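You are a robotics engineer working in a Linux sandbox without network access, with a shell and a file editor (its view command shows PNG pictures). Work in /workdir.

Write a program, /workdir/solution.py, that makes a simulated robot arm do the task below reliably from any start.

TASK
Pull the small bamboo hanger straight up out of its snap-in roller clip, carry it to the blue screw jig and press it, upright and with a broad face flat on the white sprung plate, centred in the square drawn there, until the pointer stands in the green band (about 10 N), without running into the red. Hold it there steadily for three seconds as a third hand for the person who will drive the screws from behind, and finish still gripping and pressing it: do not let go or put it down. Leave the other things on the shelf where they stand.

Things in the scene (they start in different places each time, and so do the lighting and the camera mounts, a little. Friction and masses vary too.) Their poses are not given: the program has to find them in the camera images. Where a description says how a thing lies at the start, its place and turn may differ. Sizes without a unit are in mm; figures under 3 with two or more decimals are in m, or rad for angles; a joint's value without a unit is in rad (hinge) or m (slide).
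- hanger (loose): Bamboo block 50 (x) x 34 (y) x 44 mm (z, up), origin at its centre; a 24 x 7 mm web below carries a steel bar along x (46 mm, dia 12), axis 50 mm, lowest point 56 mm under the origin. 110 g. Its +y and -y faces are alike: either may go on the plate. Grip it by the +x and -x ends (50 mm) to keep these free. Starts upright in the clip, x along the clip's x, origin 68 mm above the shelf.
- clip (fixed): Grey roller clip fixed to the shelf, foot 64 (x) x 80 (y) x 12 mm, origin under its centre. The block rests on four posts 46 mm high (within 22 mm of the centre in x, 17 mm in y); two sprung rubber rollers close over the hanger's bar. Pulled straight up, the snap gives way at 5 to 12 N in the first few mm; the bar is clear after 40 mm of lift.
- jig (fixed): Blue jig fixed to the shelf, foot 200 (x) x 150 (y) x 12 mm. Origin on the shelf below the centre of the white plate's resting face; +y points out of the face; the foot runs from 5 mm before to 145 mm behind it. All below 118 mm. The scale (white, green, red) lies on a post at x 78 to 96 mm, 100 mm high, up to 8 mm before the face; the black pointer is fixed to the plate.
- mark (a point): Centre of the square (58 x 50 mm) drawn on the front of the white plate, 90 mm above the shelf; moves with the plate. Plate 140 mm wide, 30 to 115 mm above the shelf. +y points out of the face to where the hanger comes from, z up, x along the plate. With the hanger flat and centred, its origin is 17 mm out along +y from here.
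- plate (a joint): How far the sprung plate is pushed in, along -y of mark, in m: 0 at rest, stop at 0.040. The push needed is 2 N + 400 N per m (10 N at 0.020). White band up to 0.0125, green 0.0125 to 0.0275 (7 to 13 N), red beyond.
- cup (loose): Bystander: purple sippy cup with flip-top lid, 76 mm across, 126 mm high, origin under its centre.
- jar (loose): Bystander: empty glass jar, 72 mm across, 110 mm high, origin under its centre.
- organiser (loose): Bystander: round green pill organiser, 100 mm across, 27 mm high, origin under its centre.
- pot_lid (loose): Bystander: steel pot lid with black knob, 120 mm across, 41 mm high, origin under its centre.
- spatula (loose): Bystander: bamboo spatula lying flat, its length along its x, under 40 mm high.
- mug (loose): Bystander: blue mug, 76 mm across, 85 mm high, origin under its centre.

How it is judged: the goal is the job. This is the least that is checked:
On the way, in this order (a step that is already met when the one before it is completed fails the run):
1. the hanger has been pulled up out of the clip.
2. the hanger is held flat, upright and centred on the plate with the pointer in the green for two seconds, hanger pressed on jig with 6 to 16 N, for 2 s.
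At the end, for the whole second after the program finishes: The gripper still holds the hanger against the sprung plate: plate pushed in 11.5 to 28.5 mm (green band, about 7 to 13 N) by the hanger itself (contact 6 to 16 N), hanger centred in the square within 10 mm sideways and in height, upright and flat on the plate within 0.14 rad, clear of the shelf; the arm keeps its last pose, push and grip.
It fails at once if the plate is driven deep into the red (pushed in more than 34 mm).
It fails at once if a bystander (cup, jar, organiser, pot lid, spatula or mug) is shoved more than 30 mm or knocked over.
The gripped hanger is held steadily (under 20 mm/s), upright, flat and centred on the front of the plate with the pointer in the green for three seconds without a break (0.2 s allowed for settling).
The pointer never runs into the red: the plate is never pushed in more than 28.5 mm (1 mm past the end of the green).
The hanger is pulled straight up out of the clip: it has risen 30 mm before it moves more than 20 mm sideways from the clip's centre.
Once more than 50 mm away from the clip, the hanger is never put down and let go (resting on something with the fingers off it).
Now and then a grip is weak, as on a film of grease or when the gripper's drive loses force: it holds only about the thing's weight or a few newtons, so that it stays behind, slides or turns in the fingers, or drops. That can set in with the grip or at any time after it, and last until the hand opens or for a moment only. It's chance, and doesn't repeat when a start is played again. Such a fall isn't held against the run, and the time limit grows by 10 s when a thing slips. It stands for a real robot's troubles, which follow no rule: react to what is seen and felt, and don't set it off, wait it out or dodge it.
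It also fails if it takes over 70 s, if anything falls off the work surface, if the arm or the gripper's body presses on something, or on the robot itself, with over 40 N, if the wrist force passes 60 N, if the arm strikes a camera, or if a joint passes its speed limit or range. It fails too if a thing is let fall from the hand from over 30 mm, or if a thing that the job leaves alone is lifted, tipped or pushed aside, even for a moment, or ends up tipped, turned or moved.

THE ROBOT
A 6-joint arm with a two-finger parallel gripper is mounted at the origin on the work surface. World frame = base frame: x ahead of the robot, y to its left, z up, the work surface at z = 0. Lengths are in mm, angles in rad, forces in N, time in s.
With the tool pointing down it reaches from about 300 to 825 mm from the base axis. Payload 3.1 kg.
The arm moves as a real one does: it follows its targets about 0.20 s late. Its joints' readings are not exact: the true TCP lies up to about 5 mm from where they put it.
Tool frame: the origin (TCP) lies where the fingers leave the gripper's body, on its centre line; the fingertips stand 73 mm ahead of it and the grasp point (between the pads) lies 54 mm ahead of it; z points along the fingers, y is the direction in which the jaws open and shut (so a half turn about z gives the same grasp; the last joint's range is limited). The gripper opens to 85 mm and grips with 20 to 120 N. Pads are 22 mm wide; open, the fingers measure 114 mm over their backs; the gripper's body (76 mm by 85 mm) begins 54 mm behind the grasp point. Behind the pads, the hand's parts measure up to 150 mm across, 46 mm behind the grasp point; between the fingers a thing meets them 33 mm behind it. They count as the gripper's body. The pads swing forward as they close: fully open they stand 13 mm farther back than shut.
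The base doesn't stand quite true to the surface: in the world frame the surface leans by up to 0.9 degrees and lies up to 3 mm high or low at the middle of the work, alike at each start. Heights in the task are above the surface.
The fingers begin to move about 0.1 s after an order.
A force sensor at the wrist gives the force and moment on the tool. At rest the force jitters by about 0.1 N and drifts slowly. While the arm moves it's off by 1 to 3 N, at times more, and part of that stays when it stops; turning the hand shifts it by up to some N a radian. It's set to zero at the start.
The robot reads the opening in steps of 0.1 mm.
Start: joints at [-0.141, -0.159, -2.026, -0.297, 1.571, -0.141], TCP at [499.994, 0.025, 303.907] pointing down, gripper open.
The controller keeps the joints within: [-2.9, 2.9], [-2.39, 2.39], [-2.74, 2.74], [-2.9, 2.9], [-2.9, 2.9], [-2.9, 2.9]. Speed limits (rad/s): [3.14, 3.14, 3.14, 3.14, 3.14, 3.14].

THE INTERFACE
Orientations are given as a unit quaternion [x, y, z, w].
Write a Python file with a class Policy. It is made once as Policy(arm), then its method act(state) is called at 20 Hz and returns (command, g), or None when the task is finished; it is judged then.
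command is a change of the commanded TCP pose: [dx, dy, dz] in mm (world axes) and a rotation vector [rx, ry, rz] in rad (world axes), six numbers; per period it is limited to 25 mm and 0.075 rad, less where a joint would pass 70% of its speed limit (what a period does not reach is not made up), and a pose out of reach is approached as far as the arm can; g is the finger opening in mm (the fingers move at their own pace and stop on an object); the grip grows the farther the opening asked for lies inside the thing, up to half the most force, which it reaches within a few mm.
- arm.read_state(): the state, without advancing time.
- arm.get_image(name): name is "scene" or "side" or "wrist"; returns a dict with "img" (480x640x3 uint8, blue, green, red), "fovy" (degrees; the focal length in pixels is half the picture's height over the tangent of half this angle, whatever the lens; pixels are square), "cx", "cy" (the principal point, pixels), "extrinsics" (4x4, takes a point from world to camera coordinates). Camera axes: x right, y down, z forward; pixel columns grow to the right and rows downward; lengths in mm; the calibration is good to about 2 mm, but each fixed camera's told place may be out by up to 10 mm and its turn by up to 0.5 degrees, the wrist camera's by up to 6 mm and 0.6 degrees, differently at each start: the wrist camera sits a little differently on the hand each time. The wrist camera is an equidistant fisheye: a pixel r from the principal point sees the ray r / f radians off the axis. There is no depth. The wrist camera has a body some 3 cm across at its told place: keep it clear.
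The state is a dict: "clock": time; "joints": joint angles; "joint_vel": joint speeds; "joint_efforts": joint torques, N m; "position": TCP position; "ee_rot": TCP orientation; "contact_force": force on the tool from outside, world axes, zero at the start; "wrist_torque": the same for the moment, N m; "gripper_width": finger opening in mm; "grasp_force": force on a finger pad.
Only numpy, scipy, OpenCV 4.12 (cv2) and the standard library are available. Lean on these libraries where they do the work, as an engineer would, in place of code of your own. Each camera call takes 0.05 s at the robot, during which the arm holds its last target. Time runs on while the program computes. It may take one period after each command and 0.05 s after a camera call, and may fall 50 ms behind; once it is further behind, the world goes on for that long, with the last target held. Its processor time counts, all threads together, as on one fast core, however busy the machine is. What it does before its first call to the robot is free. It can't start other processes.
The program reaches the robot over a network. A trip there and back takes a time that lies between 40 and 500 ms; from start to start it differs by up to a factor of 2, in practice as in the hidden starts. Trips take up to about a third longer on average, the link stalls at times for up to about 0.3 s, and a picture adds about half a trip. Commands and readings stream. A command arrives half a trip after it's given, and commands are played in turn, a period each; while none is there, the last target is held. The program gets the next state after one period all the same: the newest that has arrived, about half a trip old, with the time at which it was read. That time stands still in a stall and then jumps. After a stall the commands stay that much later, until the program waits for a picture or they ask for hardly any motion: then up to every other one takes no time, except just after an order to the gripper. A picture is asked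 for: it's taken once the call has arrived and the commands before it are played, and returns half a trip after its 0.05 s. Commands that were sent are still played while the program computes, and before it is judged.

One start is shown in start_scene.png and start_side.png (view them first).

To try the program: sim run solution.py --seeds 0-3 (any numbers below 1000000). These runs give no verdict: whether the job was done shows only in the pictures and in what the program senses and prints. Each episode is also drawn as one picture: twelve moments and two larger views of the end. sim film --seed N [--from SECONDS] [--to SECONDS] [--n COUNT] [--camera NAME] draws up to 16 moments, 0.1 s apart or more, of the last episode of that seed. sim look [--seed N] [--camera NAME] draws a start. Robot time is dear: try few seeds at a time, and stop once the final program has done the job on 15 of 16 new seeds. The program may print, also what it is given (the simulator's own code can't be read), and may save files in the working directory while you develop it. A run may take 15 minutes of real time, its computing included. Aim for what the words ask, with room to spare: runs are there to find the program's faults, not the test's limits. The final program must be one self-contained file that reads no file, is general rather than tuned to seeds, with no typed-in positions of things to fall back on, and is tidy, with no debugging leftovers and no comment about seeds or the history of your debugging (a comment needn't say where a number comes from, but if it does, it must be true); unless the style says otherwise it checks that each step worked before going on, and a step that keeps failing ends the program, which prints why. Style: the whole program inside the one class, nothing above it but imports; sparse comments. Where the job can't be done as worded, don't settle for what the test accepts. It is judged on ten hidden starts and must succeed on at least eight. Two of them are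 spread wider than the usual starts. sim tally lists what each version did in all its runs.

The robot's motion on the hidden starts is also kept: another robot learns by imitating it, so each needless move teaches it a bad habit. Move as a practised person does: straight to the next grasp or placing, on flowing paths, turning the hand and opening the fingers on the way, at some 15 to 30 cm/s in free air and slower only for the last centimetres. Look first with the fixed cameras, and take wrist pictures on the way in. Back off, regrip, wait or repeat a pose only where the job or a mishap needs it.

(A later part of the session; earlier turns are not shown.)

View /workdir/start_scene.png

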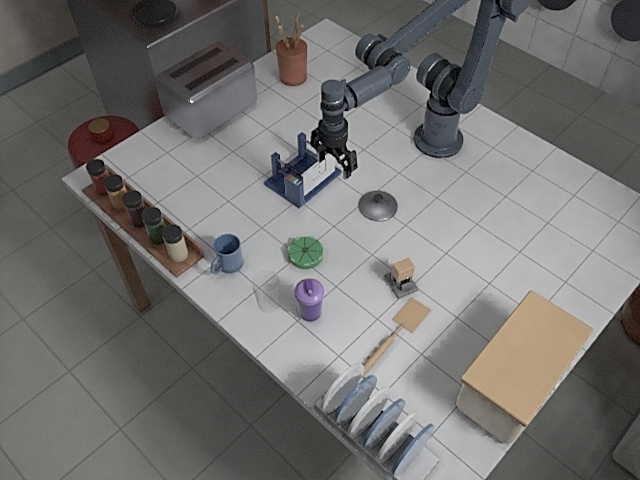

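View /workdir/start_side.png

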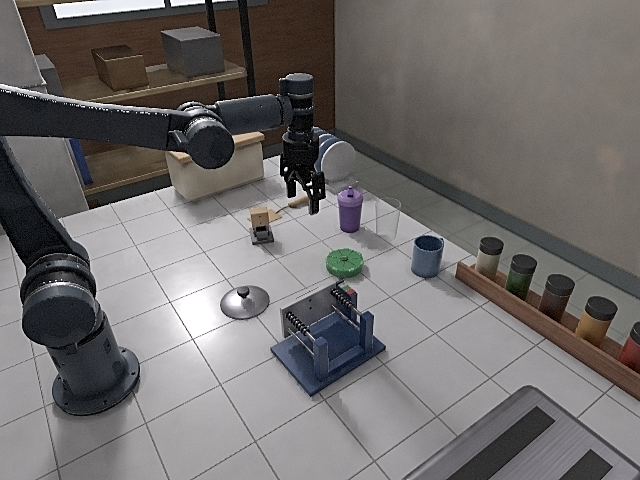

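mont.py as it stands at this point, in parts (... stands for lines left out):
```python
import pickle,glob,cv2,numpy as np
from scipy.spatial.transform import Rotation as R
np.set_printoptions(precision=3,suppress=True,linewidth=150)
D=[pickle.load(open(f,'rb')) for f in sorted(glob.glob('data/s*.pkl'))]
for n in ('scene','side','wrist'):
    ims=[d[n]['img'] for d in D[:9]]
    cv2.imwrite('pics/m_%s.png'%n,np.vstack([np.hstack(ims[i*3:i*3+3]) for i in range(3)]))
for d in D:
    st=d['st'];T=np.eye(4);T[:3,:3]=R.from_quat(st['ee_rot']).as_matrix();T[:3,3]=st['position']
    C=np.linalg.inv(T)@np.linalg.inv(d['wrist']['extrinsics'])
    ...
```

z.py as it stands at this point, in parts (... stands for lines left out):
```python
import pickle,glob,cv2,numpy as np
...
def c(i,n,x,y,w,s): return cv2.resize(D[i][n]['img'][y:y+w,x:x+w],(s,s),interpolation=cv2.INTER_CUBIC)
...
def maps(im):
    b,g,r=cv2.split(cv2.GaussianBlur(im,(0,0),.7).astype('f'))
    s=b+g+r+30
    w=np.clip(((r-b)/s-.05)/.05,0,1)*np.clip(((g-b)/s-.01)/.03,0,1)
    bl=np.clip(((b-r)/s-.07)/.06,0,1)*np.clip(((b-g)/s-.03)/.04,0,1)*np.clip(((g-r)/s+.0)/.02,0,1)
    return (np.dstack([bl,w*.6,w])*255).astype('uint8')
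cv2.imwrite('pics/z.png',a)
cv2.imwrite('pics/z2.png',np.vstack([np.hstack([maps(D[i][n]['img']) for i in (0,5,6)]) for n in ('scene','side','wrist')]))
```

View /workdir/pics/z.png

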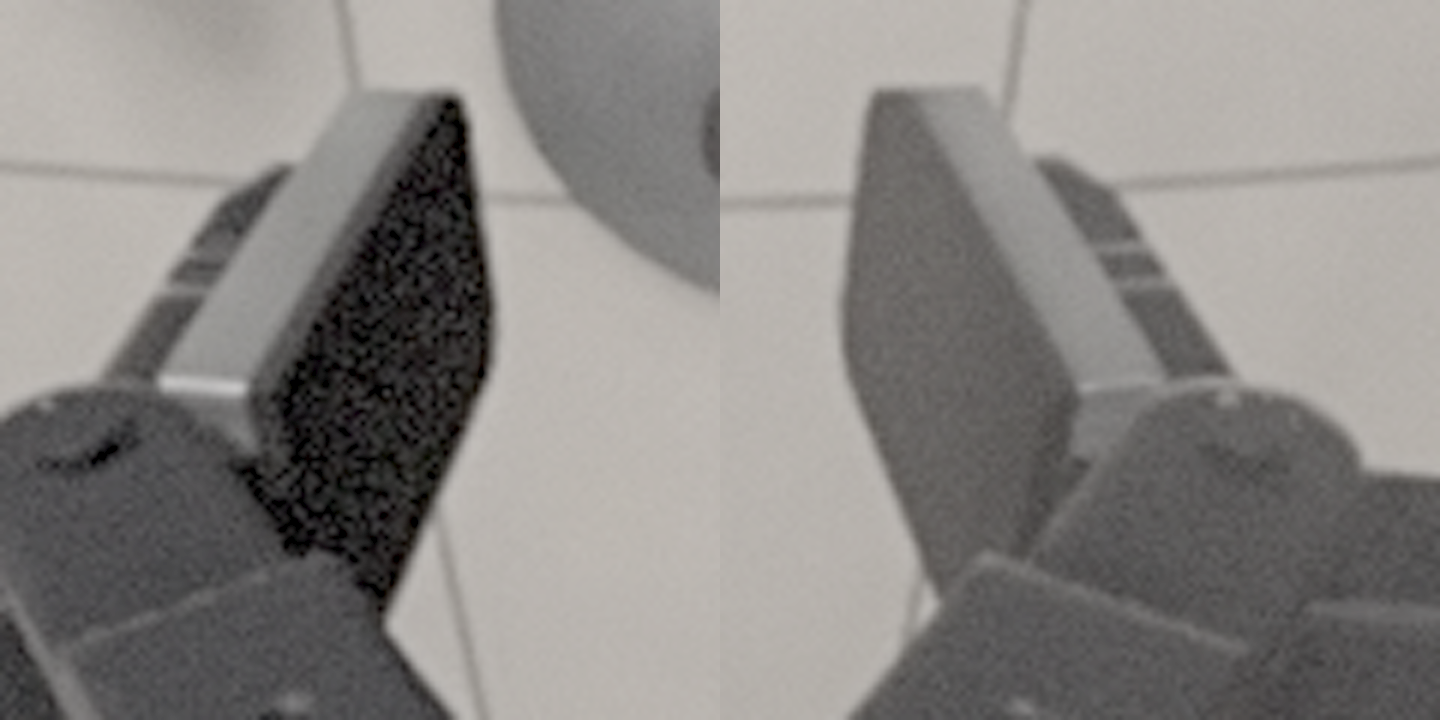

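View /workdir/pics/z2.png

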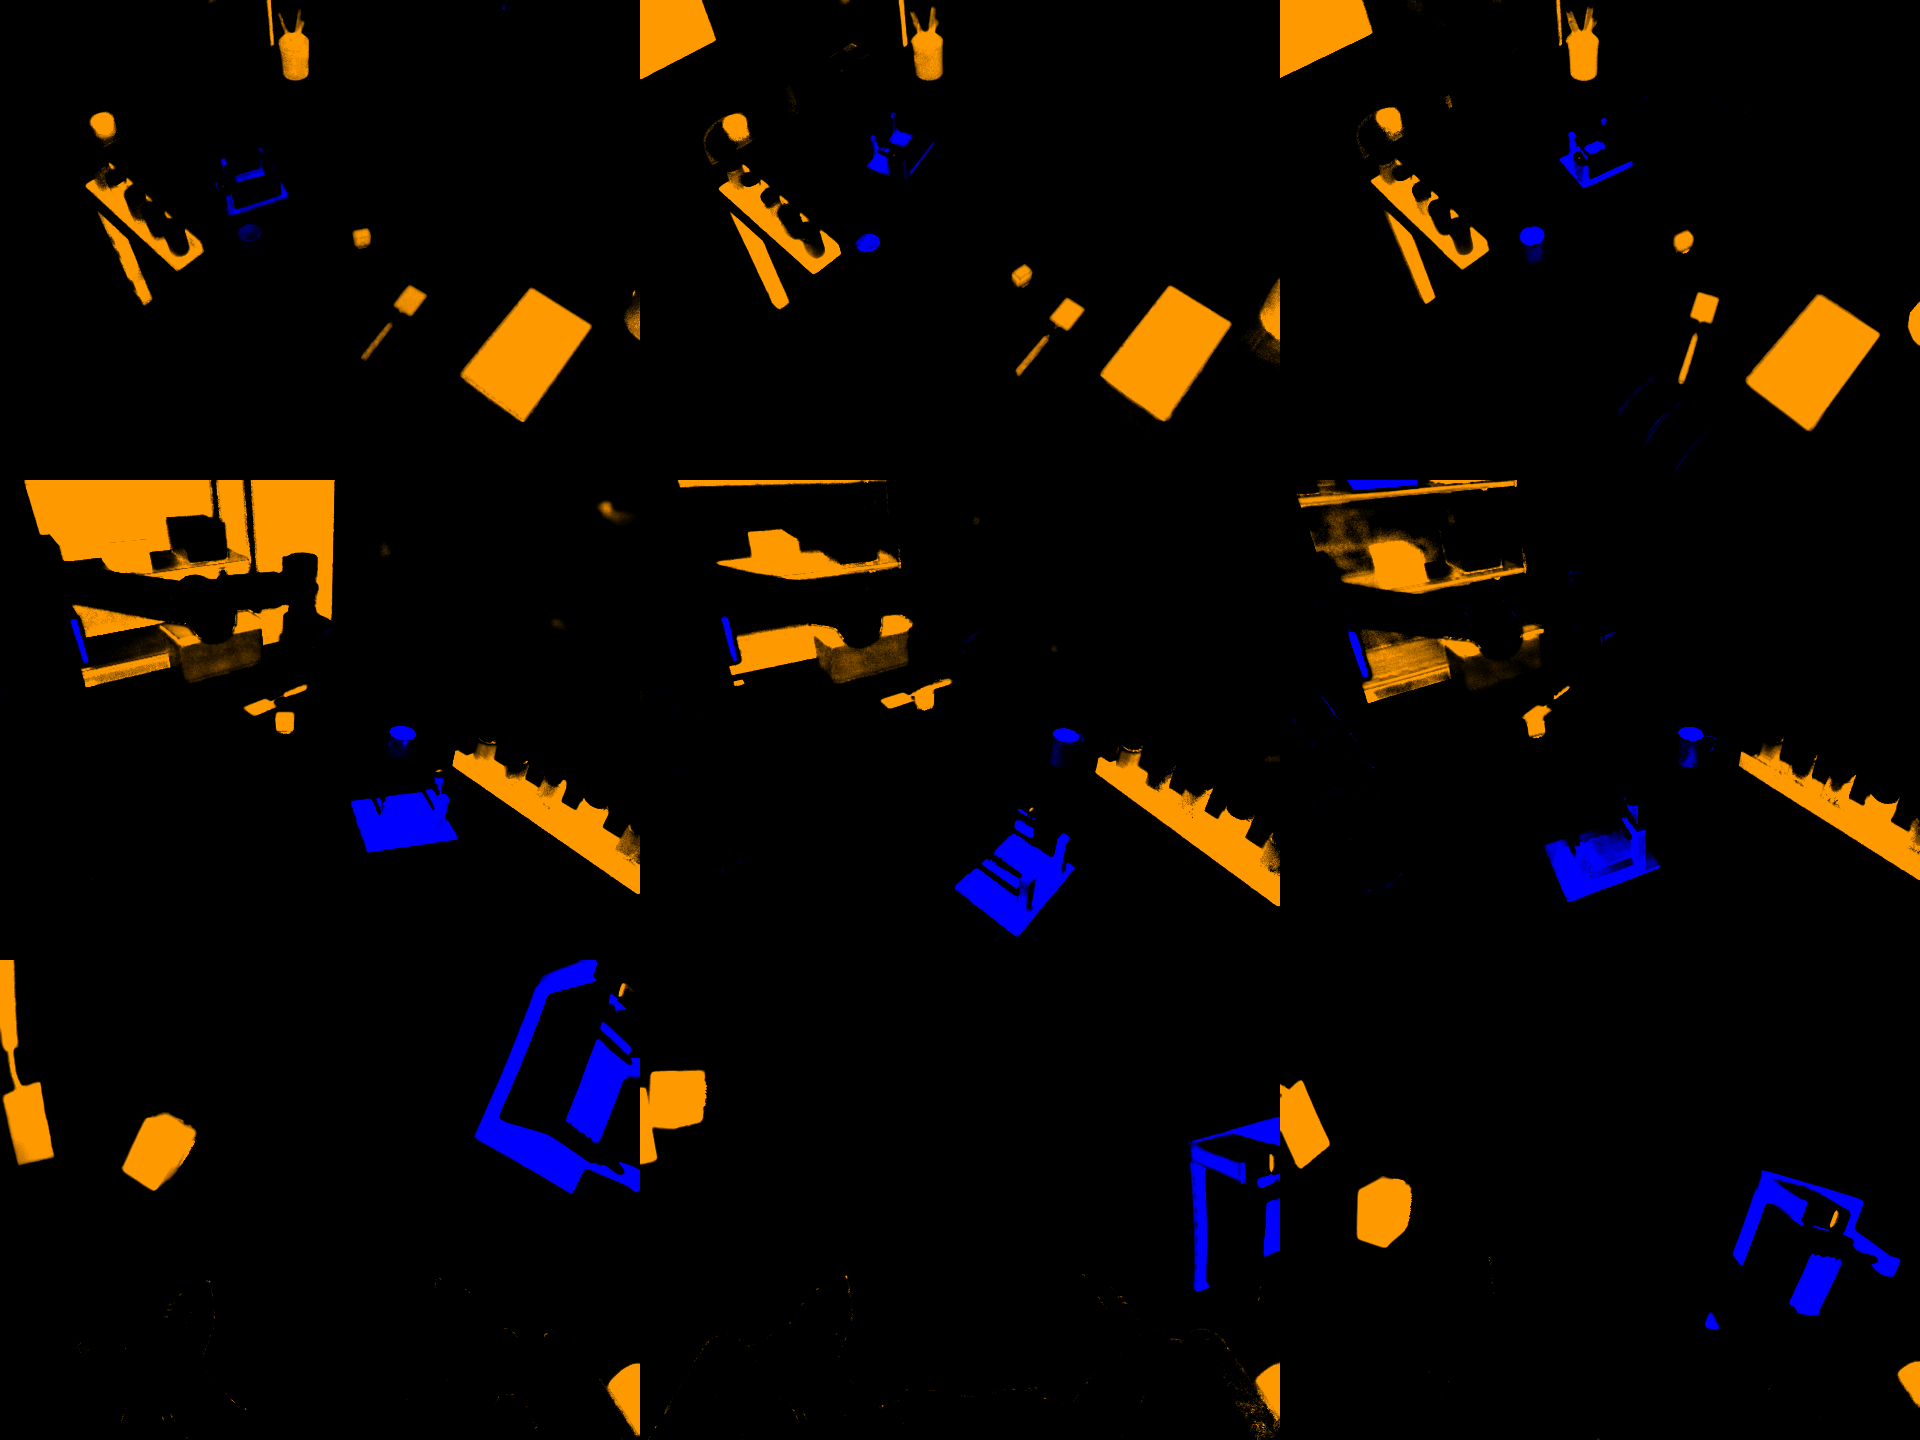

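```bash
cd /workdir; cat > vis.py <<'E'
import cv2
import numpy as np
from scipy.optimize import least_squares
from scipy.spatial.transform import Rotation


class Policy:
    # Shapes are lists of boxes: x0, x1, y0, y1, z0, z1, and the value the box has in its colour map.
    BLOCK = [(-25, 25, -17, 17, -22, 22, 1)]
    HANGER = BLOCK + [(-12, 12, -3.5, 3.5, -45, -22, -0.5), (-23, 23, -5, 5, -55, -45, -0.3)]
    FRAME = [(-100, 100, -145, 5, 0, 12, 1), (78, 96, -52, 8, 12, 99.5, 1),
             (48, 68, -132, -116, 12, 116, 1), (-68, -48, -132, -116, 12, 116, 1),
             (78, 96, -17.5, 0, 99.5, 100.5, 0), (78, 96, -32.5, -17.5, 99.5, 100.5, 0),
             (78, 96, -48, -32.5, 99.5, 100.5, 0)]
    JIG = FRAME + [(-70, 70, -10, 0, 30, 115, 0)]
    PADS = [(-11, 11, 42.7, 50.2, 22.5, 60, 1), (-11, 11, -50.2, -42.7, 22.5, 60, 1)]

    # ---------------------------------------------------------------- geometry

    @staticmethod
    def pose(position=(0, 0, 0), rotvec=(0, 0, 0)):
        T = np.eye(4)
        T[:3, :3] = cv2.Rodrigues(np.array(rotvec, float))[0]
        T[:3, 3] = position
        return T

    @staticmethod
    def apply(T, points):
        return points @ T[:3, :3].T + T[:3, 3]

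    @staticmethod
    def yaw(T):
        return np.arctan2(T[1, 0], T[0, 0])

    def moved(self, T, shift=(0, 0, 0), turn=(0, 0, 0)):
        """T shifted, and turned about its own origin, along the axes of the frame it is given in."""
        out = self.pose(T[:3, 3] + shift, turn)
        out[:3, :3] = out[:3, :3] @ T[:3, :3]
        return out

    # ---------------------------------------------------------------- vision

    def develop(self, shot, fisheye):
        img = cv2.GaussianBlur(shot["img"].astype(np.float32), (0, 0), 0.8)
        white = np.percentile(img[120:360:6, 100:540:6].reshape(-1, 3), 70, axis=0)
        b, g, r = (c * np.float32(1 / w) for c, w in zip(cv2.split(img), white))
        total = b + g + r + 0.2
        warm = (r - b) / total
        grey = (b + g + r) / 3
        wood = np.clip((warm - 0.04) / 0.08, 0, 1) * np.clip((g - b) / total / 0.025, 0, 1)
        dark = np.clip((0.65 - grey) / 0.25, 0, 1)
        blue = np.clip((-warm - 0.03) / 0.07, 0, 1) * np.clip((g - r) / total / 0.02 + 0.5, 0, 1)
        return {"E": np.array(shot["extrinsics"], float), "fisheye": fisheye,
                "f": img.shape[0] / 2 / np.tan(np.radians(shot["fovy"]) / 2),
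                "c": np.array([shot["cx"], shot["cy"]]), "wood": wood, "dark": dark, "blue": blue,
                "hanger": wood - 0.4 * dark * (1 - wood), "grey": grey,
                "features": cv2.merge([0.5 * grey, r - b, g - (r + b) / 2])}

    def project(self, view, points):
        p = self.apply(view["E"], points)
        if view["fisheye"]:
            r = np.hypot(p[..., 0], p[..., 1]) + 1e-9
            scale = np.arctan2(r, p[..., 2]) / r
        else:
            scale = 1 / np.maximum(p[..., 2], 1)
        return p[..., :2] * (view["f"] * scale)[..., None] + view["c"]

    @staticmethod
    def rays(view, pixels):
        q = (pixels - view["c"]) / view["f"]
        if view["fisheye"]:
            r = np.linalg.norm(q, axis=1, keepdims=True) + 1e-9
            q = q * np.tan(r) / r
        return np.c_[q, np.ones(len(q))]

    @staticmethod
    def sample(image, pixels):
        return cv2.remap(image, pixels.astype(np.float32), None, cv2.INTER_LINEAR, borderMode=cv2.BORDER_REPLICATE)

    @staticmethod
    def inside(pixels, margin=3):
        return np.all((pixels > margin) & (pixels < np.array([639, 479]) - margin), axis=-1)

    @staticmethod
    def cast(shape, eye, directions, grow=0.0):
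        """For each ray, the multiple of its direction at which it first meets a box, and that box's value."""
        boxes = np.array(shape, float)
        slope = 1 / np.where(np.abs(directions) < 1e-9, 1e-9, directions)[:, None]
        a, b = (boxes[:, 0:6:2] - grow - eye) * slope, (boxes[:, 1:6:2] + grow - eye) * slope
        near, far = np.minimum(a, b).max(2), np.maximum(a, b).min(2)
        near[(near > far) | (near < 0)] = np.inf
        depth = near.min(1)
        return depth, np.where(np.isfinite(depth), boxes[near.argmin(1), 6], 0)

    def search(self, view, shape, colour, guesses, span, step, rim):
        """Slides each guess over the horizontal; returns (correlation with the colour map, pose), best first."""
        ticks = np.arange(-span, span + 1e-6, step)
        shifts = np.array([(x, y, 0) for x in ticks for y in ticks])
        boxes = np.array(shape, float)
        hull = np.array([(x, y, z) for x in (boxes[:, 0].min() - rim, boxes[:, 1].max() + rim)
                         for y in (boxes[:, 2].min() - rim, boxes[:, 3].max() + rim)
                         for z in (boxes[:, 4].min() - rim, boxes[:, 5].max() + rim)])
        found = []
        for T in guesses:
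            outline = self.project(view, self.apply(T, hull))
            low, high = np.clip(outline.min(0), 0, (639, 479)), np.clip(outline.max(0), 0, (639, 479))
            grid = np.linspace(low, high, 30)
            pixels = np.stack(np.meshgrid(grid[:, 0], grid[:, 1]), -1).reshape(-1, 2)
            back = np.linalg.inv(view["E"] @ T)
            directions = self.rays(view, pixels) @ back[:3, :3].T
            depth, value = self.cast(shape, back[:3, 3], directions)
            depth = np.where(np.isfinite(depth), depth, self.cast(shape, back[:3, 3], directions, rim)[0] + rim)
            keep = np.isfinite(depth)
            if keep.sum() < 30 or value[keep].std() == 0:
                found.append((-1.0, T))
                continue
            points = self.apply(T, back[:3, 3] + directions[keep] * depth[keep, None])
            seen = self.sample(view[colour], self.project(view, points + shifts[:, None]))
            value = value[keep] - value[keep].mean()
            score = seen @ value / (len(value) * value.std() * (seen.std(1) + 0.03))
            found.append((score.max(), self.moved(T, shifts[score.argmax()])))
        return sorted(found, key=lambda f: -f[0])

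    def edges(self, view, shape, T, hidden=None):
        """Points on the shape's visible edges, in its own frame, and their directions."""
        points, along = [], []
        for box in shape:
            ends = np.reshape(box[:6], (3, 2))
            for axis in range(3):
                length = ends[axis, 1] - ends[axis, 0]
                if length < 5:
                    continue
                ticks = np.linspace(*ends[axis], int(np.clip(length / 3, 5, 24)) + 2)[1:-1]
                lines = [ticks if i == axis else ends[i] for i in range(3)]
                points.append(np.stack(np.meshgrid(*lines), -1).reshape(-1, 3))
                along.append(np.tile(np.eye(3)[axis], (len(points[-1]), 1)))
        points, along = np.vstack(points), np.vstack(along)
        eye = np.linalg.inv(view["E"] @ T)[:3, 3]
        keep = self.cast(shape, eye, points - eye, -0.2)[0] > 1
        keep &= self.inside(self.project(view, self.apply(T, points)), 6)
        if hidden:
            keep &= ~hidden(self.apply(T, points))
        return points[keep], along[keep]

    def fit(self, view, shape, guess, spread, reach=(12, 6, 3), hidden=None):
        """Fits the shape's edges to the picture's. spread: how far the guess may be out (3 shifts, 3 turns).
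        Returns the pose and the share of edge points that found an edge."""
        spread = np.array(spread, float)
        x, T, share = np.zeros(6), guess, 0.0
        for radius in reach:
            points, along = self.edges(view, shape, T, hidden)
            if len(points) < 12:
                return guess, 0.0
            pixels = self.project(view, self.apply(T, points))
            tangent = self.project(view, self.apply(T, points + along)) - pixels
            normal = tangent[:, ::-1] * (1, -1) / (np.linalg.norm(tangent, axis=1, keepdims=True) + 1e-9)
            steps = np.arange(-radius - 1, radius + 1.1, 0.5)
            strip = pixels[:, None] + steps[:, None] * normal[:, None]
            profile = sum(self.sample(view["features"], strip + side * normal[:, None, ::-1] * (1, -1))
                          for side in (-1.5, 0, 1.5)) / 3
            contrast = np.linalg.norm(profile[:, 4:] - profile[:, :-4], axis=2)
            steps = steps[2:-2]
            peak = np.clip((contrast * np.exp(-0.5 * (steps / radius) ** 2)).argmax(1), 1, len(steps) - 2)
            left, top, right = (contrast[np.arange(len(peak)), peak + k] for k in (-1, 0, 1))
            offset = steps[peak] + 0.5 * np.clip(0.5 * (right - left) / np.maximum(2 * top - left - right, 1e-6), -1, 1)
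            target = pixels + offset[:, None] * normal
            weight = np.clip((top - 0.012) / 0.05, 0, 1)

            def at(x):
                return self.moved(guess, x[:3] * spread[:3], x[3:] * spread[3:])

            def misses(x):
                return np.sum((self.project(view, self.apply(at(x), points)) - target) * normal, axis=1)

            def residuals(x):
                m = misses(x) / (radius / 4)
                return np.r_[0.5 * weight * np.sign(m) * np.sqrt(np.log1p(m * m)), x]

            x = least_squares(residuals, x, method="lm", max_nfev=40, xtol=1e-3, ftol=1e-3).x
            T = at(x)
            share = np.mean((np.abs(misses(x)) < 1.5) & (weight > 0.1))
        return T, share

    def spots(self, views, colour, height, size, count):
        """Places within reach where the colour shows at that height in all the views."""
        xs, ys = np.arange(0, 900, 10.0), np.arange(-850, 850, 10.0)
        grid = np.stack(np.meshgrid(xs, ys, [height]), -1)[:, :, 0]
        radius = np.linalg.norm(grid[..., :2], axis=-1)
        score = ((radius > 220) & (radius < 900)).astype(np.float32)
        for view in views:
            pixels = self.project(view, grid)
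            seen = self.sample(view[colour], pixels) * self.inside(pixels)
            blob = cv2.GaussianBlur(seen, (0, 0), size / 30) - cv2.GaussianBlur(seen, (0, 0), size / 10)
            score *= np.maximum(blob, 0)
        peaks = np.argwhere((score == cv2.dilate(score, np.ones((7, 7)))) & (score > 0.15 * score.max()))
        return [grid[i, j] for i, j in sorted(peaks, key=lambda p: -score[tuple(p)])[:count]]

    def survey(self, views, shape, colour, guesses, span, step, rim):
        """The best of the guesses over the fixed views, each of which may place it a little differently."""
        best = (-1.0, None)
        for T in guesses:
            found = [self.search(view, shape, colour, [T], span, step, rim)[0] for view in views]
            places = np.array([f[1][:3, 3] for f in found])
            score = np.mean([f[0] for f in found]) - max(np.ptp(places, axis=0).max() - 30, 0) / 100
            if score > best[0]:
                best = (score, self.moved(T, places.mean(0) - T[:3, 3]))
        return best

    def turns(self, T, angles):
        return [self.moved(T, turn=(0, 0, a)) for a in angles]

    def find_hanger(self, views):
        guesses = [T for spot in self.spots(views, "wood", 68, 50, 3)
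                   for T in self.turns(self.pose(spot), np.arange(0, np.pi, np.pi / 12))]
        return self.survey(views, self.BLOCK, "wood", guesses, 16, 4, 10)

    def find_jig(self, views):
        guesses = [T @ self.pose((0, 75, -20)) for spot in self.spots(views, "blue", 20, 170, 1)
                   for T in self.turns(self.pose(spot), np.arange(0, 2 * np.pi, np.pi / 12))]
        score, T = self.survey(views, self.JIG, "blue", guesses, 40, 10, 20)
        if T is None:
            return score, T
        guesses = [T @ self.pose((0, -70, 0), (0, 0, a)) @ self.pose((0, 70, 0)) for a in np.linspace(-0.2, 0.2, 9)]
        return self.survey(views, self.JIG, "blue", guesses, 16, 4, 20)
E
cat > tv.py <<'E'
import pickle,glob,cv2,numpy as np,time
from vis import *
cv2.setNumThreads(1)
np.set_printoptions(precision=1,suppress=True,linewidth=150)
D=[pickle.load(open(f,'rb')) for f in sorted(glob.glob('data/s*.pkl'))]
P=Policy()
def draw(im,v,shape,T,col=(0,0,255),s=1):
    p,_=P.edges(v,shape,T)
    for q in P.project(v,P.apply(T,p)): cv2.circle(im,tuple(np.round((q+.5)*s-.5).astype(int)),1 if s>1 else 0,col,-1)
def fm(T): return '%s %.1f'%(T[:3,3],np.degrees(P.yaw(T)))
out=[]
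for d in D:
    t=time.process_time()
    V=[P.develop(d[n],False) for n in ('scene','side')]; w=P.develop(d['wrist'],True); t1=time.process_time()
    sh,H=P.find_hanger(V);t2=time.process_time(); sj,J=P.find_jig(V);t3=time.process_time()
    print('H %.2f'%sh,fm(H),'J %.2f'%sj,fm(J),np.diff([t,t1,t2,t3])*1000)
    st=d['st'];T=np.eye(4);T[:3,:3]=Rotation.from_quat(st['ee_rot']).as_matrix();T[:3,3]=st['position']
    s,T1=P.search(w,P.PADS,'dark',[T],8,1,3)[0]
    T2,q=P.fit(w,P.PADS,T1,(4,4,4,0,0,0),(8,5,3,3),hidden=lambda p:P.apply(np.linalg.inv(T),p)[:,2]<38)
    print('   pads %.2f %.2f'%(s,q),T1[:3,3]-T[:3,3],T2[:3,3]-T[:3,3])
    im=d['wrist']['img'].copy(); draw(im,w,P.PADS,T2)
    w['E']=w['E']@T2@np.linalg.inv(T)
    s,H1=P.search(w,P.BLOCK,'wood',P.turns(H,np.linspace(-.5,.5,9)),24,4,8)[0]
    H2,q=P.fit(w,P.BLOCK,H1,(10,10,6,0,0,.2),(6,4,3))
    s2,J1=P.search(w,P.JIG,'blue',P.turns(J,np.linspace(-.1,.1,5)),24,4,15)[0]
    J2,q2=P.fit(w,P.JIG,J1,(10,10,6,0,0,.1),(8,4,3))
    print('   H %.2f %.2f'%(s,q),fm(H2),'J %.2f %.2f'%(s2,q2),fm(J2),(time.process_time()-t3)*1000)
    draw(im,w,P.BLOCK,H2);draw(im,w,P.JIG,J2,(0,255,255));out.append(im)
cv2.imwrite('pics/z.png',np.vstack([np.hstack(out[i*3:i*3+3]) for i in range(3)]))
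E
OMP_NUM_THREADS=1 python3 tv.py
```

View /workdir/pics/z.png

```text
H 0.76 [516. 124.  68.] 150.0 J 0.79 [ 603.  -203.5    0. ] -21.4 [ 95.8 355.  616.5]
   pads 0.38 0.68 [-4. -3.  0.] [-5.2 -2.   4. ]
   H 0.78 0.85 [526.1 133.3  55.6] 145.2 J 0.80 0.80 [ 615.9 -200.9   -8.6] -22.8 430.63431800000006
H 0.77 [512. 146.  68.] 150.0 J 0.83 [ 429.4 -242.6    0. ] -15.0 [ 49.9 521.1 590.1]
   pads 0.38 0.53 [-4. -1.  0.] [-6.4 -0.7  1.6]
   H 0.81 0.80 [505.6 134.4  54.9] 150.1 J 0.79 0.89 [ 419.7 -262.4   -8. ] -16.7 286.6049680000002
H 0.73 [522. 206.  68.] 30.0 J 0.84 [ 528.5 -223.1    0. ] 2.9 [ 27.6 408.9 439.3]
   pads 0.37 0.57 [-8.  3.  0.] [-8.3  1.5 -3.8]
   H 0.71 0.89 [514.  212.1  62.3] 29.1 J 0.77 0.79 [ 529.5 -222.6   -1.8] 1.6 300.88245399999994
H 0.74 [490. 238.  68.] 15.0 J 0.81 [ 613. -129.    0.] 0.0 [ 23.1 375.3 526.4]
   pads 0.43 0.33 [-8. -1.  0.] [-9.1 -0.8  2.7]
   H 0.82 0.93 [489.1 246.   58.2] 6.4 J 0.81 0.84 [ 614.8 -127.7   -8.6] 0.4 357.6689690000006
H 0.75 [522. 166.  68.] 135.0 J 0.82 [488. -69.   0.] 0.0 [ 24.6 247.  427.2]
   pads 0.41 0.31 [-7.  0.  0.] [-8.3 -0.7 -1.2]
   H 0.76 0.91 [537.2 173.9  52.1] 151.7 J 0.79 0.90 [502.4 -63.7 -11.7] -1.0 283.7087760000001
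H 0.72 [592. 266.  68.] 0.0 J 0.83 [ 445.6 -274.6    0. ] 15.0 [ 24.3 356.8 415.3]
   pads 0.44 0.37 [-8. -2.  0.] [-9.4 -2.6  4.2]
   H 0.83 0.99 [588.6 261.6  59.8] -8.1 J 0.81 0.87 [ 439.7 -279.4   -6.2] 15.9 310.6793060000008
H 0.67 [460. 198.  68.] 90.0 J 0.83 [ 391.  -161.7    0. ] -12.1 [ 21.6 210.1 404.3]
   pads 0.38 0.36 [-4. -1.  0.] [-4.9 -1.9 -0.1]
   H 0.67 0.48 [467.7 208.2  63.6] 73.8 J 0.65 0.65 [ 394.8 -156.4  -10.5] -12.7 344.7740530000001
H 0.72 [500. 344.  68.] 0.0 J 0.82 [ 603.6 -273.1    0. ] -9.3 [ 28.4 256.  387.5]
   pads 0.41 0.38 [-8.  1.  0.] [-9.7  1.4  3.2]
   H 0.83 0.73 [514.4 332.7  66.3] -18.7 J 0.89 0.86 [ 618.2 -281.8   -6.1] -9.8 259.17308500000047
H 0.73 [590. 164.  68.] 30.0 J 0.76 [ 475.6 -131.1    0. ] -9.3 [ 20.4 323.8 438.7]
   pads 0.39 0.44 [-8.  3.  0.] [-7.2  4.9 -3.8]
   H 0.83 0.85 [589.5 176.3  60.5] 18.0 J 0.81 0.83 [ 473.1 -127.9   -3.3] -11.7 295.6783219999988
H 0.66 [598.  80.  68.] 30.0 J 0.80 [ 525.1 -219.7    0. ] -20.7 [ 22.1 337.  476.9]
   pads 0.42 0.32 [-8. -3.  0.] [-9.4 -3.   2.2]
   H 0.81 0.85 [609.3  71.6  56.4] 16.6 J 0.79 0.77 [ 531.7 -230.3   -6. ] -20.4 319.29418200000015
```

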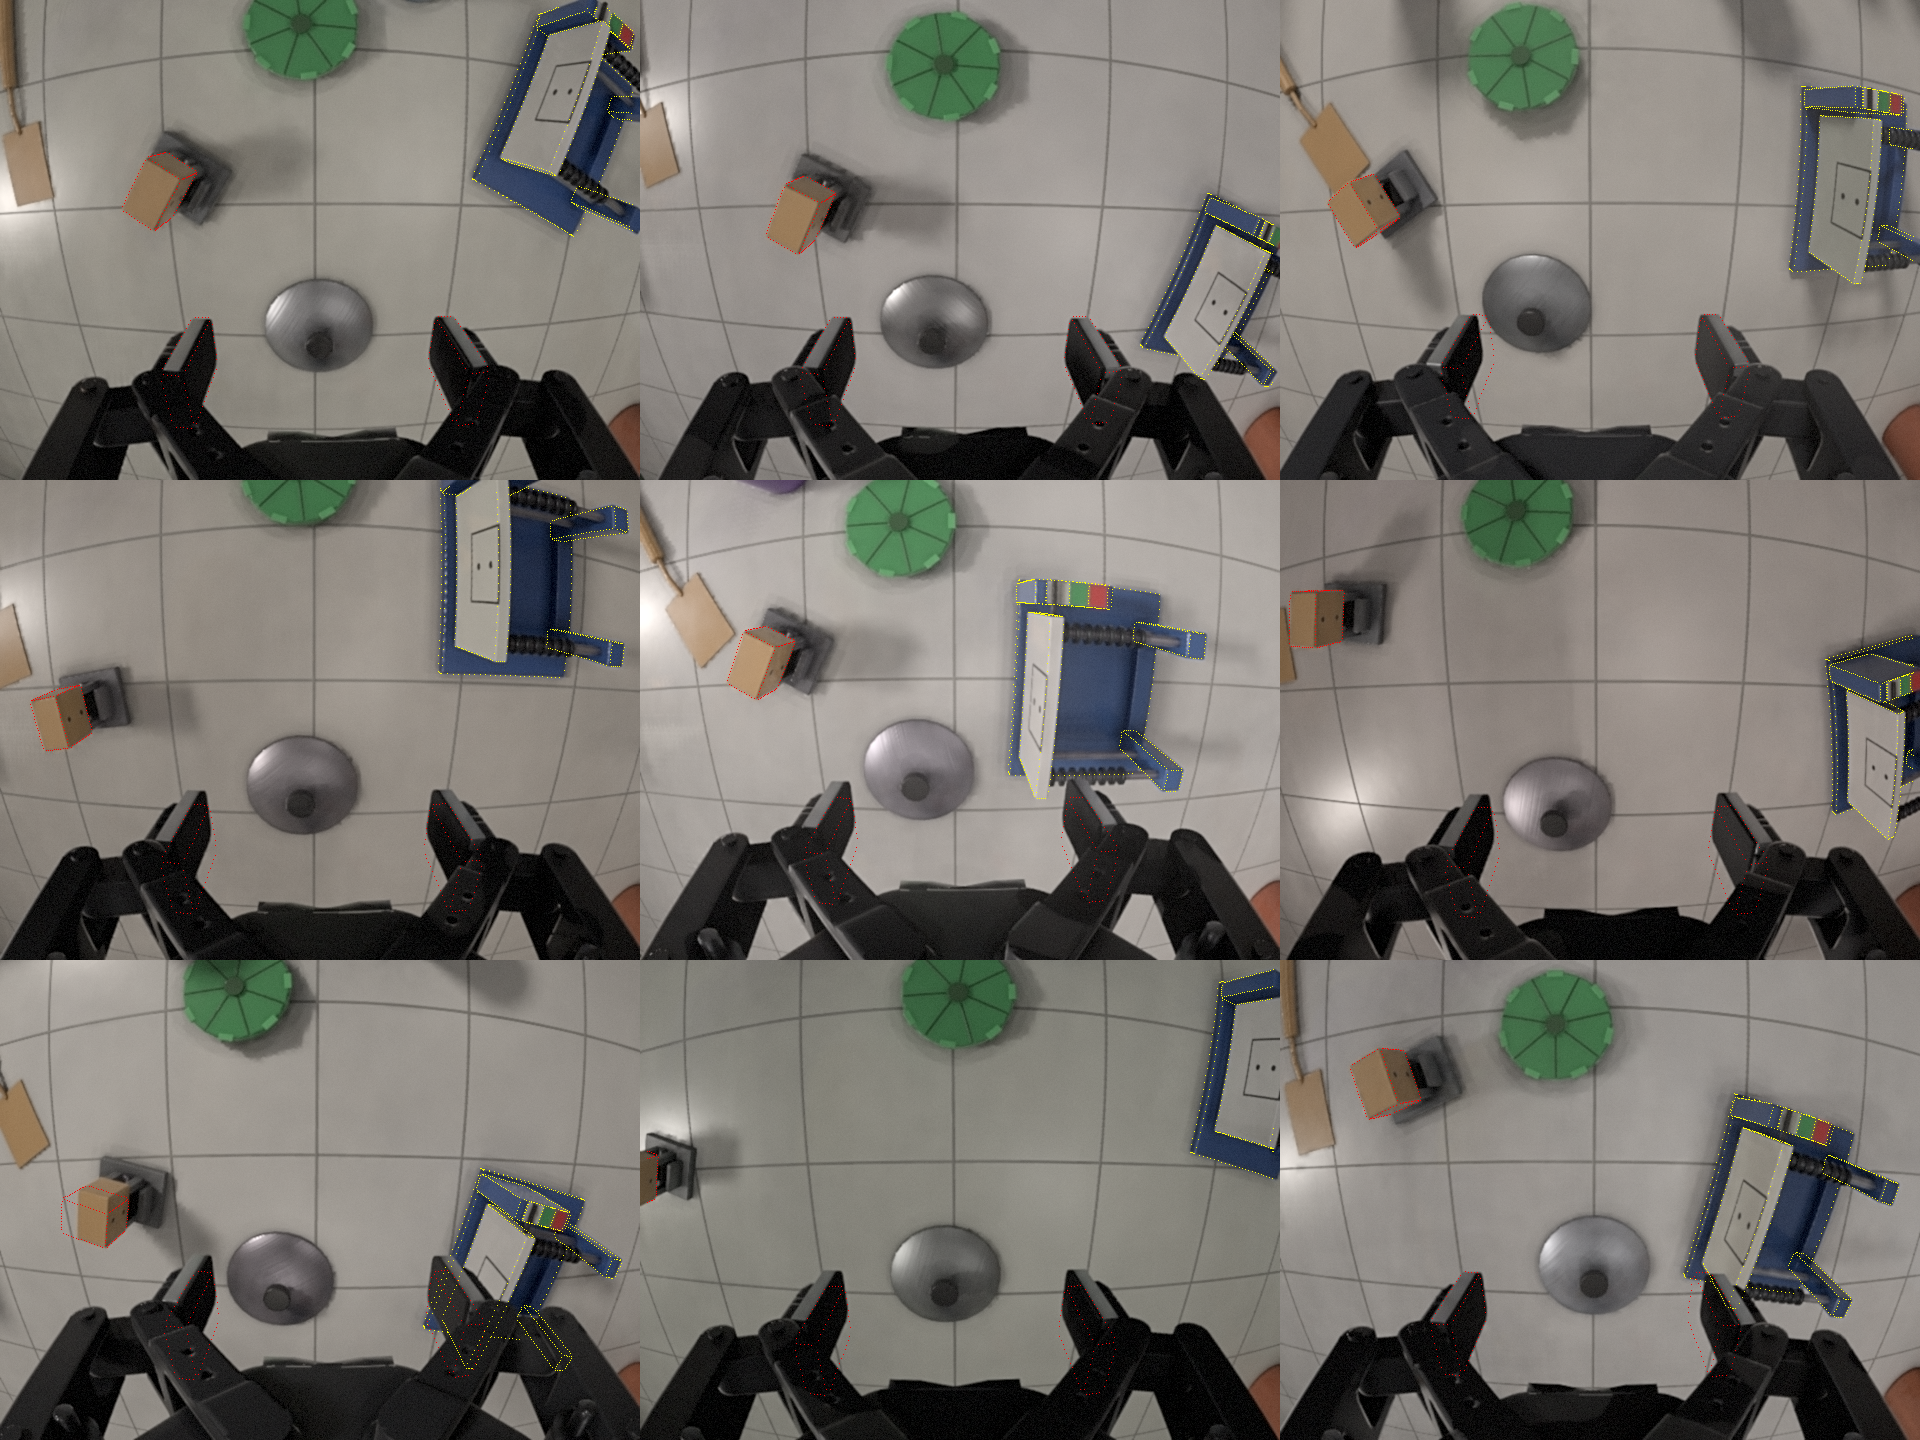

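```bash
cd /workdir; cat > tp.py <<'E'
exec(open('tv.py').read().split('out=[]')[0])
out=[]
for d in D:
    w=P.develop(d['wrist'],True)
    st=d['st'];T=np.eye(4);T[:3,:3]=Rotation.from_quat(st['ee_rot']).as_matrix();T[:3,3]=st['position']
    w['E']=w['E']@T
    t=time.process_time()
    u=np.linspace(.1,.9,8)[:,None]
    lines=[((11,42.7,60),(11,50.2,60)),((-11,42.7,60),(11,42.7,60)),((-11,42.7,40),(-11,42.7,60)),((11,50.2,60),(11,50.2,50))]
    pts=[];nn=[]
    for s in (1,-1):
      c=P.project(w,np.array([3,s*46,45.]))
      for a,b in lines:
        a=np.array(a)*(1,s,1);b=np.array(b)*(1,s,1);pts.append(a+u*(b-a));e=P.project(w,b)-P.project(w,a);n=e[::-1]*(1,-1)/np.linalg.norm(e)
        n*=np.sign(n@(P.project(w,(a+b)/2)-c));nn.append(np.tile(n,(8,1)))
    pts=np.vstack(pts);nn=np.vstack(nn)
    best=np.zeros(3)
    for span,step,gap in((12,1.5,4),(1.5,.3,1.5)):
        k=np.arange(-span,span+.01,step);G=best+np.stack(np.meshgrid(k,k,k),-1).reshape(-1,3)
        px=P.project(w,pts+G[:,None]);sc=np.clip(P.sample(w['grey'],px+gap*nn)-P.sample(w['grey'],px-gap*nn),-.3,.3).mean(1);best=G[sc.argmax()]
    print(best,'%.2f'%sc.max(),time.process_time()-t)
    im=cv2.resize(d['wrist']['img'],None,fx=2,fy=2);draw(im,w,P.PADS,P.pose(best),s=2);out.append(im[540:880,200:1100])
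cv2.imwrite('pics/z.png',np.vstack([np.hstack(out[i*2:i*2+2]) for i in range(5)]))
E
OMP_NUM_THREADS=1 python3 tp.py
```

View /workdir/pics/z.png

```text
[-5.1  2.1 -4.5] 0.25 0.1304052870000001
[-6.6  0.6 -1.8] 0.26 0.094339183
[-4.2 -3.9 -3.6] 0.25 0.0777340849999999
[-2.1  0.3 -3. ] 0.24 0.08964811999999989
[-0.9  0.3  1.8] 0.21 0.0827264860000001
[-1.8  2.1 -7.5] 0.26 0.09566965300000008
[-1.5  0.   6.6] 0.14 0.06723571000000006
[-2.1 -1.5 -4.2] 0.27 0.10341035399999998
[-3.6 -2.1 -3.6] 0.26 0.10139168699999979
[-2.1  2.7 -3. ] 0.24 0.07816363400000004
```

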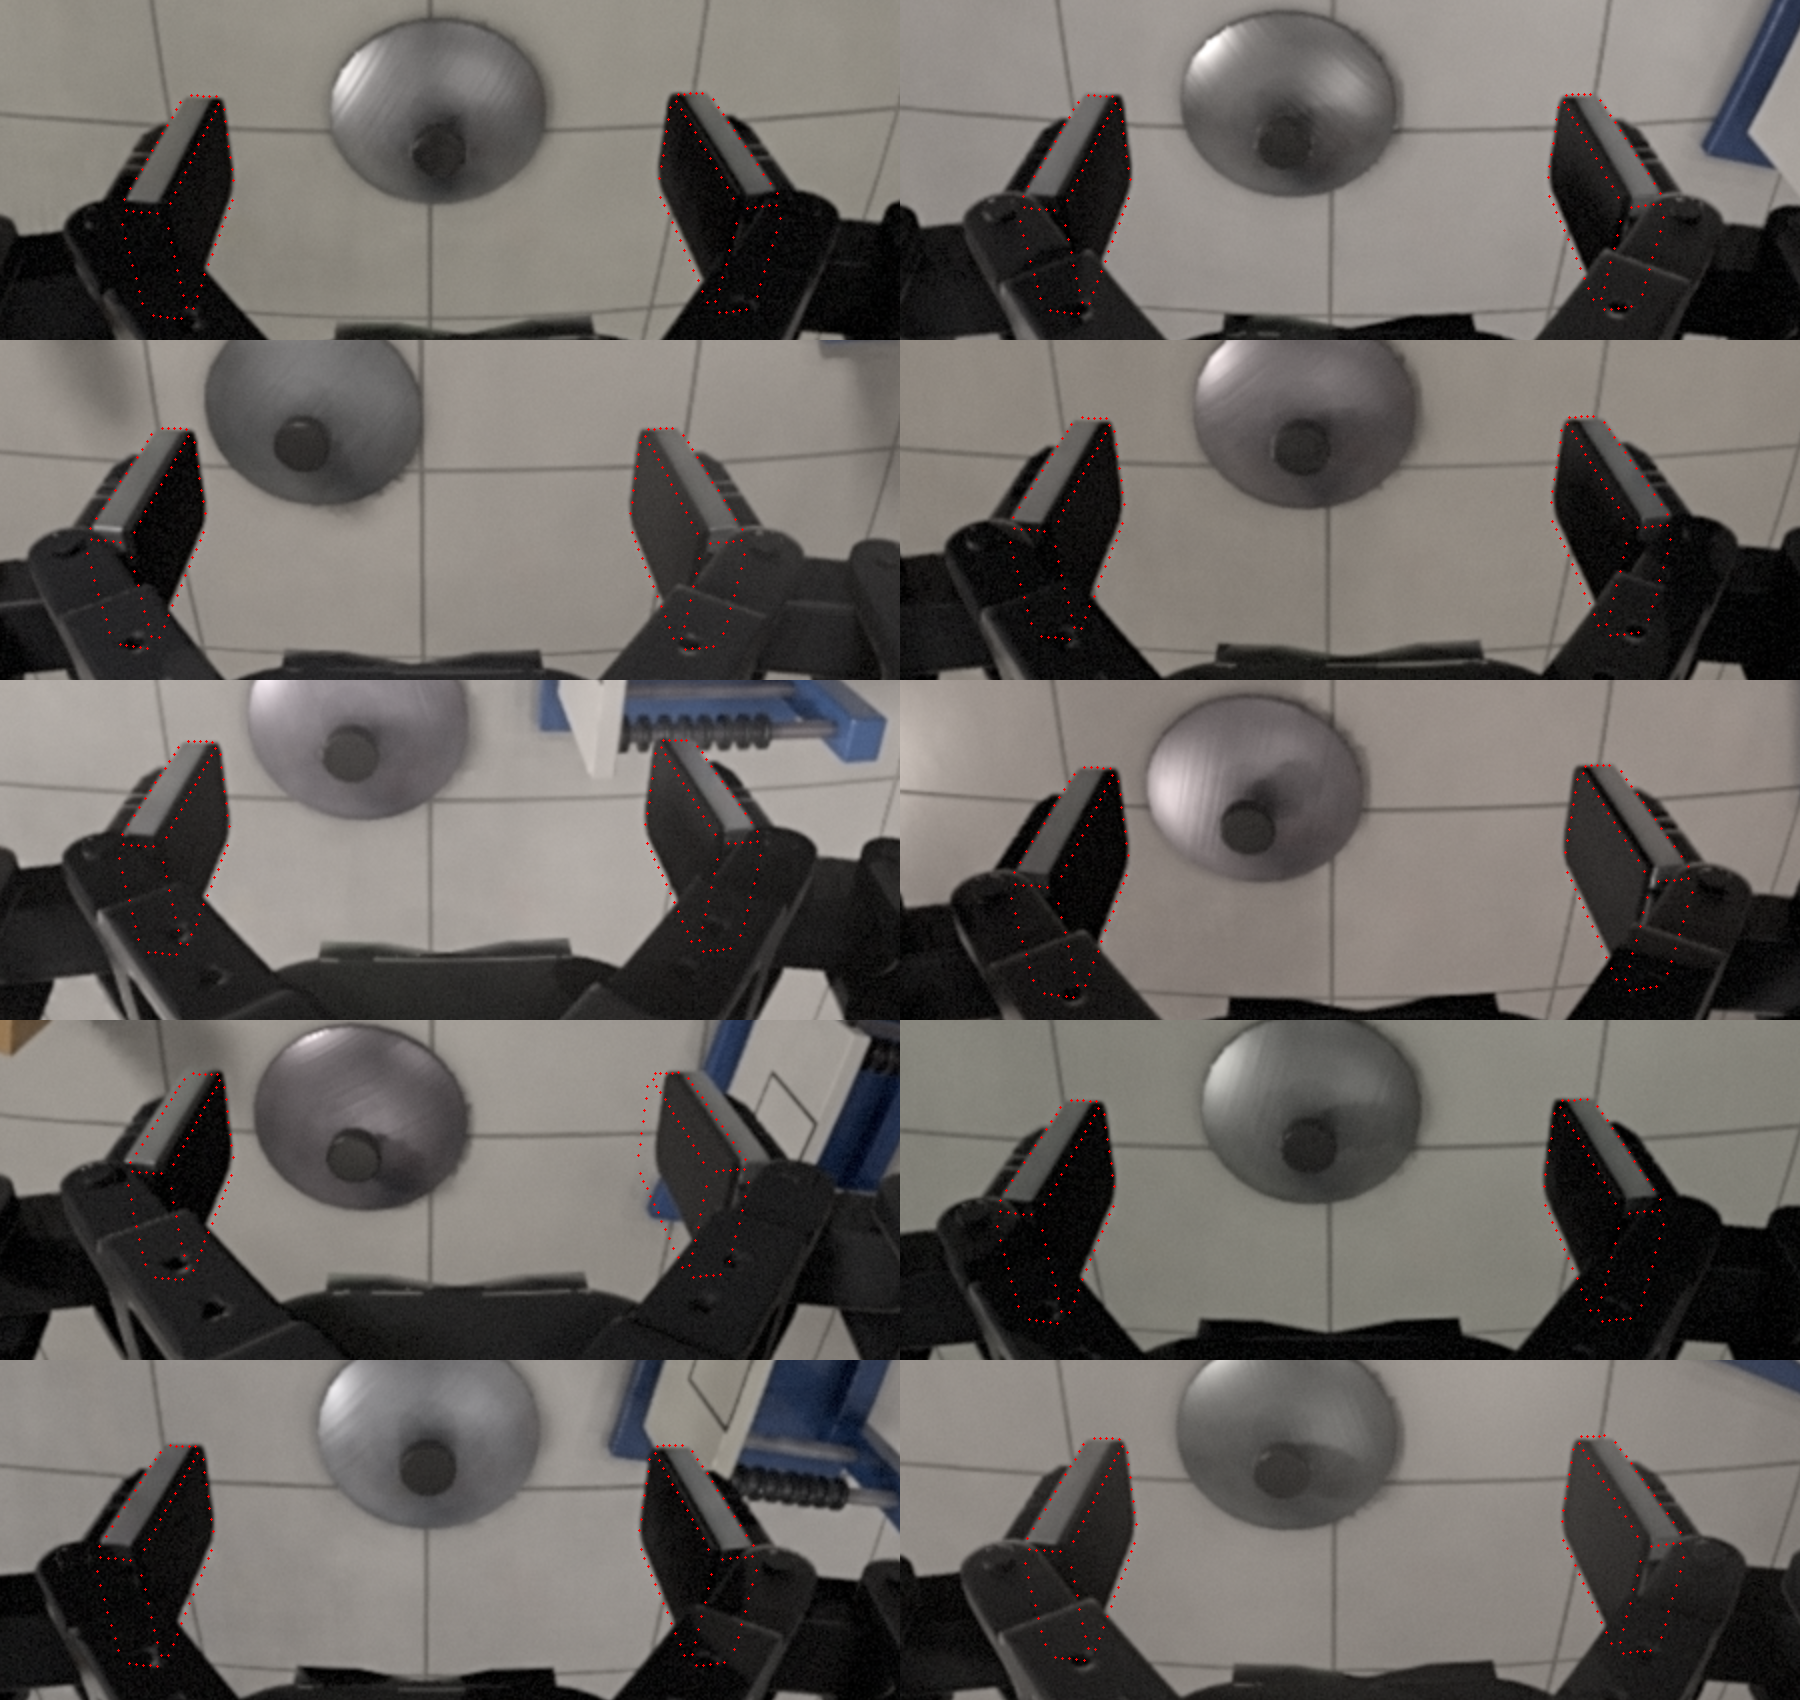

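```bash
cd /workdir; python3 - <<'E'
s=open('vis.py').read()
s=s.replace('''    PADS = [(-11, 11, 42.7, 50.2, 22.5, 60, 1), (-11, 11, -50.2, -42.7, 22.5, 60, 1)]
''','''    SEATED = BLOCK + [(-32, 32, -40, 40, -68, -56, -0.4), (-22, 22, -17, 17, -56, -22, -0.4)]
''')
s=s.replace('''        p = self.apply(view["E"], points)
''','''        p = self.apply(view["E"].astype(np.float32), points.astype(np.float32)) if points.ndim > 2 else self.apply(view["E"], points)
''')
s=s.replace('''        return p[..., :2] * (view["f"] * scale)[..., None] + view["c"]''','''        scale *= view["f"]
        return np.stack([p[..., 0] * scale + view["cx"], p[..., 1] * scale + view["cy"]], -1)''')
s=s.replace('''"f": img.shape[0] / 2 / np.tan(np.radians(shot["fovy"]) / 2),
                "c": np.array([shot["cx"], shot["cy"]]), "wood": wood, "dark": dark, "blue": blue,
                "hanger": wood - 0.4 * dark * (1 - wood), "grey": grey,''','''"f": float(img.shape[0] / 2 / np.tan(np.radians(shot["fovy"]) / 2)),
                "cx": float(shot["cx"]), "cy": float(shot["cy"]), "wood": wood, "blue": blue,
                "hanger": wood - 0.4 * dark * (1 - wood), "light": grey + 2 * np.abs(r - b),''')
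s=s.replace('(pixels - view["c"])','(pixels - (view["cx"], view["cy"]))')
s=s.replace('np.linspace(low, high, 30)','np.linspace(low, high, 24)')
s=s.replace('''self.spots(views, "wood", 68, 50, 3)''','''self.spots(views, "wood", 68, 50, 2)''')
s=s.replace('self.survey(views, self.BLOCK, "wood", guesses, 16, 4, 10)','self.survey(views, self.SEATED, "hanger", guesses, 16, 4, 10)')
s=s.replace('np.arange(0, 2 * np.pi, np.pi / 12))]','np.arange(0, 2 * np.pi, np.pi / 8))]').replace('40, 10, 20','36, 12, 20').replace('guesses, 16, 4, 20','guesses, 15, 5, 20')
s+='''
    def calibrate(self, view):
        """Finds the open pads in a wrist picture: the shift from where the told mount would show them."""
        view = dict(view, E=np.linalg.inv(self.mount))
        outline = np.array([(11, 50.2, 50), (11, 50.2, 60), (11, 42.7, 60), (-11, 42.7, 60), (-11, 42.7, 40)])
        points, normals = [], []
        for side in (1, -1):
            corners = outline * (1, side, 1)
            for a, b in zip(corners, corners[1:]):
                tangent = np.diff(self.project(view, np.array([a, b])), axis=0)[0]
                points.append(np.linspace(a, b, 8)[1:-1])
                normals.append(np.tile(side * tangent[::-1] * (-1, 1) / np.linalg.norm(tangent), (6, 1)))
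        points, normals = np.vstack(points), np.vstack(normals)
        shift = np.zeros(3)
        for span, step, gap in ((9, 1.5, 4), (1.6, 0.4, 1.5)):
            ticks = np.arange(-span, span + 0.01, step)
            shifts = shift + np.stack(np.meshgrid(ticks, ticks, ticks), -1).reshape(-1, 3)
            pixels = self.project(view, points + shifts[:, None])
            contrast = self.sample(view["light"], pixels + gap * normals) - self.sample(view["light"], pixels - gap * normals)
            score = np.clip(contrast, -0.2, 0.2).mean(1)
            shift = shifts[score.argmax()]
        return shift, score.max()
'''
open('vis.py','w').write(s)
s=open('tv.py').read()
a=s.index("    s,T1=P.search");b=s.index("    s,H1=")
s=s[:a]+'''    P.mount=np.linalg.inv(w['E']@T); sh,q=P.calibrate(w); print('   pads %.2f'%q,sh,time.process_time()-t3)
    im=d['wrist']['img'].copy(); w['E']=w['E']@T@P.pose(sh)@np.linalg.inv(T)
'''+s[b:]
s=s.replace("P.search(w,P.BLOCK,'wood',P.turns(H,np.linspace(-.5,.5,9))","P.search(w,P.SEATED,'hanger',P.turns(H,np.arange(0,np.pi,np.pi/12))")
open('tv.py','w').write(s)
E
OMP_NUM_THREADS=1 python3 tv.py
```

```text
H 0.81 [516. 124.  68.] 135.0 J 0.79 [ 604.7 -200.2    0. ] -22.5 [ 71.1 151.8 211.9]
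   pads 0.19 [-5.2  2.2 -4.2] 0.016560786999999966
   H 0.84 0.84 [526.  133.5  55.2] 145.7 J 0.83 0.79 [ 615.9 -200.7   -9. ] -22.8 224.388268
H 0.82 [514. 148.  68.] 150.0 J 0.83 [ 431.6 -243.9    0. ] -16.8 [ 60.4 186.2 216.7]
   pads 0.19 [-6.8  0.8 -1.4] 0.02194826899999991
   H 0.84 0.80 [505.9 134.5  54.7] 150.3 J 0.82 0.89 [ 420.  -262.5   -8. ] -16.7 247.80171000000007
H 0.78 [518. 204.  68.] 30.0 J 0.83 [ 531.  -223.1    0. ] 2.9 [ 32.  189.6 238.6]
   pads 0.18 [-4.5 -3.8 -3.3] 0.023148630000000114
   H 0.82 0.87 [510.4 208.8  56.4] 29.0 J 0.78 0.79 [ 525.5 -224.9   -8.9] 1.6 292.47035000000034
H 0.78 [486. 234.  68.] 15.0 J 0.82 [ 613. -128.    0.] 0.0 [ 41.8 212.7 270.4]
   pads 0.19 [-1.9  0.4 -4.4] 0.02620161199999993
   H 0.85 0.94 [481.9 245.5  56.8] 6.4 J 0.81 0.85 [ 607.5 -128.   -10.3] 0.4 261.6710649999998
H 0.80 [524. 168.  68.] 150.0 J 0.81 [492.5 -68.1   0. ] -2.9 [ 47.6 216.  262.5]
   pads 0.15 [-1.4  0.4  2.9] 0.023100630000000066
   H 0.84 0.92 [530.3 173.7  53.7] 151.9 J 0.80 0.90 [495.6 -64.  -10.1] -1.0 227.5575510000003
H 0.79 [592. 264.  68.] 0.0 J 0.82 [ 443.9 -277.4    0. ] 16.8 [ 30.4 185.  193.9]
   pads 0.19 [-1.5  1.9 -7.8] 0.023965321000000372
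   H 0.87 1.00 [580.5 260.5  56.8] 171.9 J 0.83 0.87 [ 431.8 -279.7   -9.4] 16.0 253.31383400000007
H 0.76 [462. 200.  68.] 150.0 J 0.82 [ 389.3 -162.2    0. ] -11.0 [ 27.6 179.1 207. ]
   pads 0.12 [-1.6  3.1  6.1] 0.015016386000000104
   H 0.89 0.95 [464.6 206.8  57.7] 165.7 J 0.67 0.66 [ 391.4 -155.6   -5.1] -12.7 225.45187100000064
H 0.79 [498. 344.  68.] 165.0 J 0.81 [ 601.  -273.8    0. ] -8.6 [ 37.7 161.3 201.5]
   pads 0.20 [-1.9 -1.5 -4.8] 0.020015168999999666
   H 0.78 0.71 [507.4 330.2  66.6] 162.3 J 0.88 0.86 [ 610.3 -281.8   -7.8] -9.8 273.680701
H 0.79 [590. 166.  68.] 30.0 J 0.76 [ 474.8 -133.7    0. ] -11.0 [ 37.9 233.3 277. ]
   pads 0.20 [-3.4 -2.2 -3.8] 0.023575011000000146
   H 0.85 0.86 [585.5 178.3  54.3] -162.3 J 0.80 0.83 [ 469.2 -125.2  -10.8] -11.7 309.0467779999999
H 0.68 [600.  80.  68.] 45.0 J 0.79 [ 527.7 -222.7    0. ] -22.5 [ 32.8 224.5 261.9]
   pads 0.17 [-2.6  2.6 -1.6] 0.023860958999998516
   H 0.83 0.84 [602.4  71.1  57.3] -163.7 J 0.80 0.76 [ 524.9 -230.7   -5.4] -20.4 276.0652799999992
```

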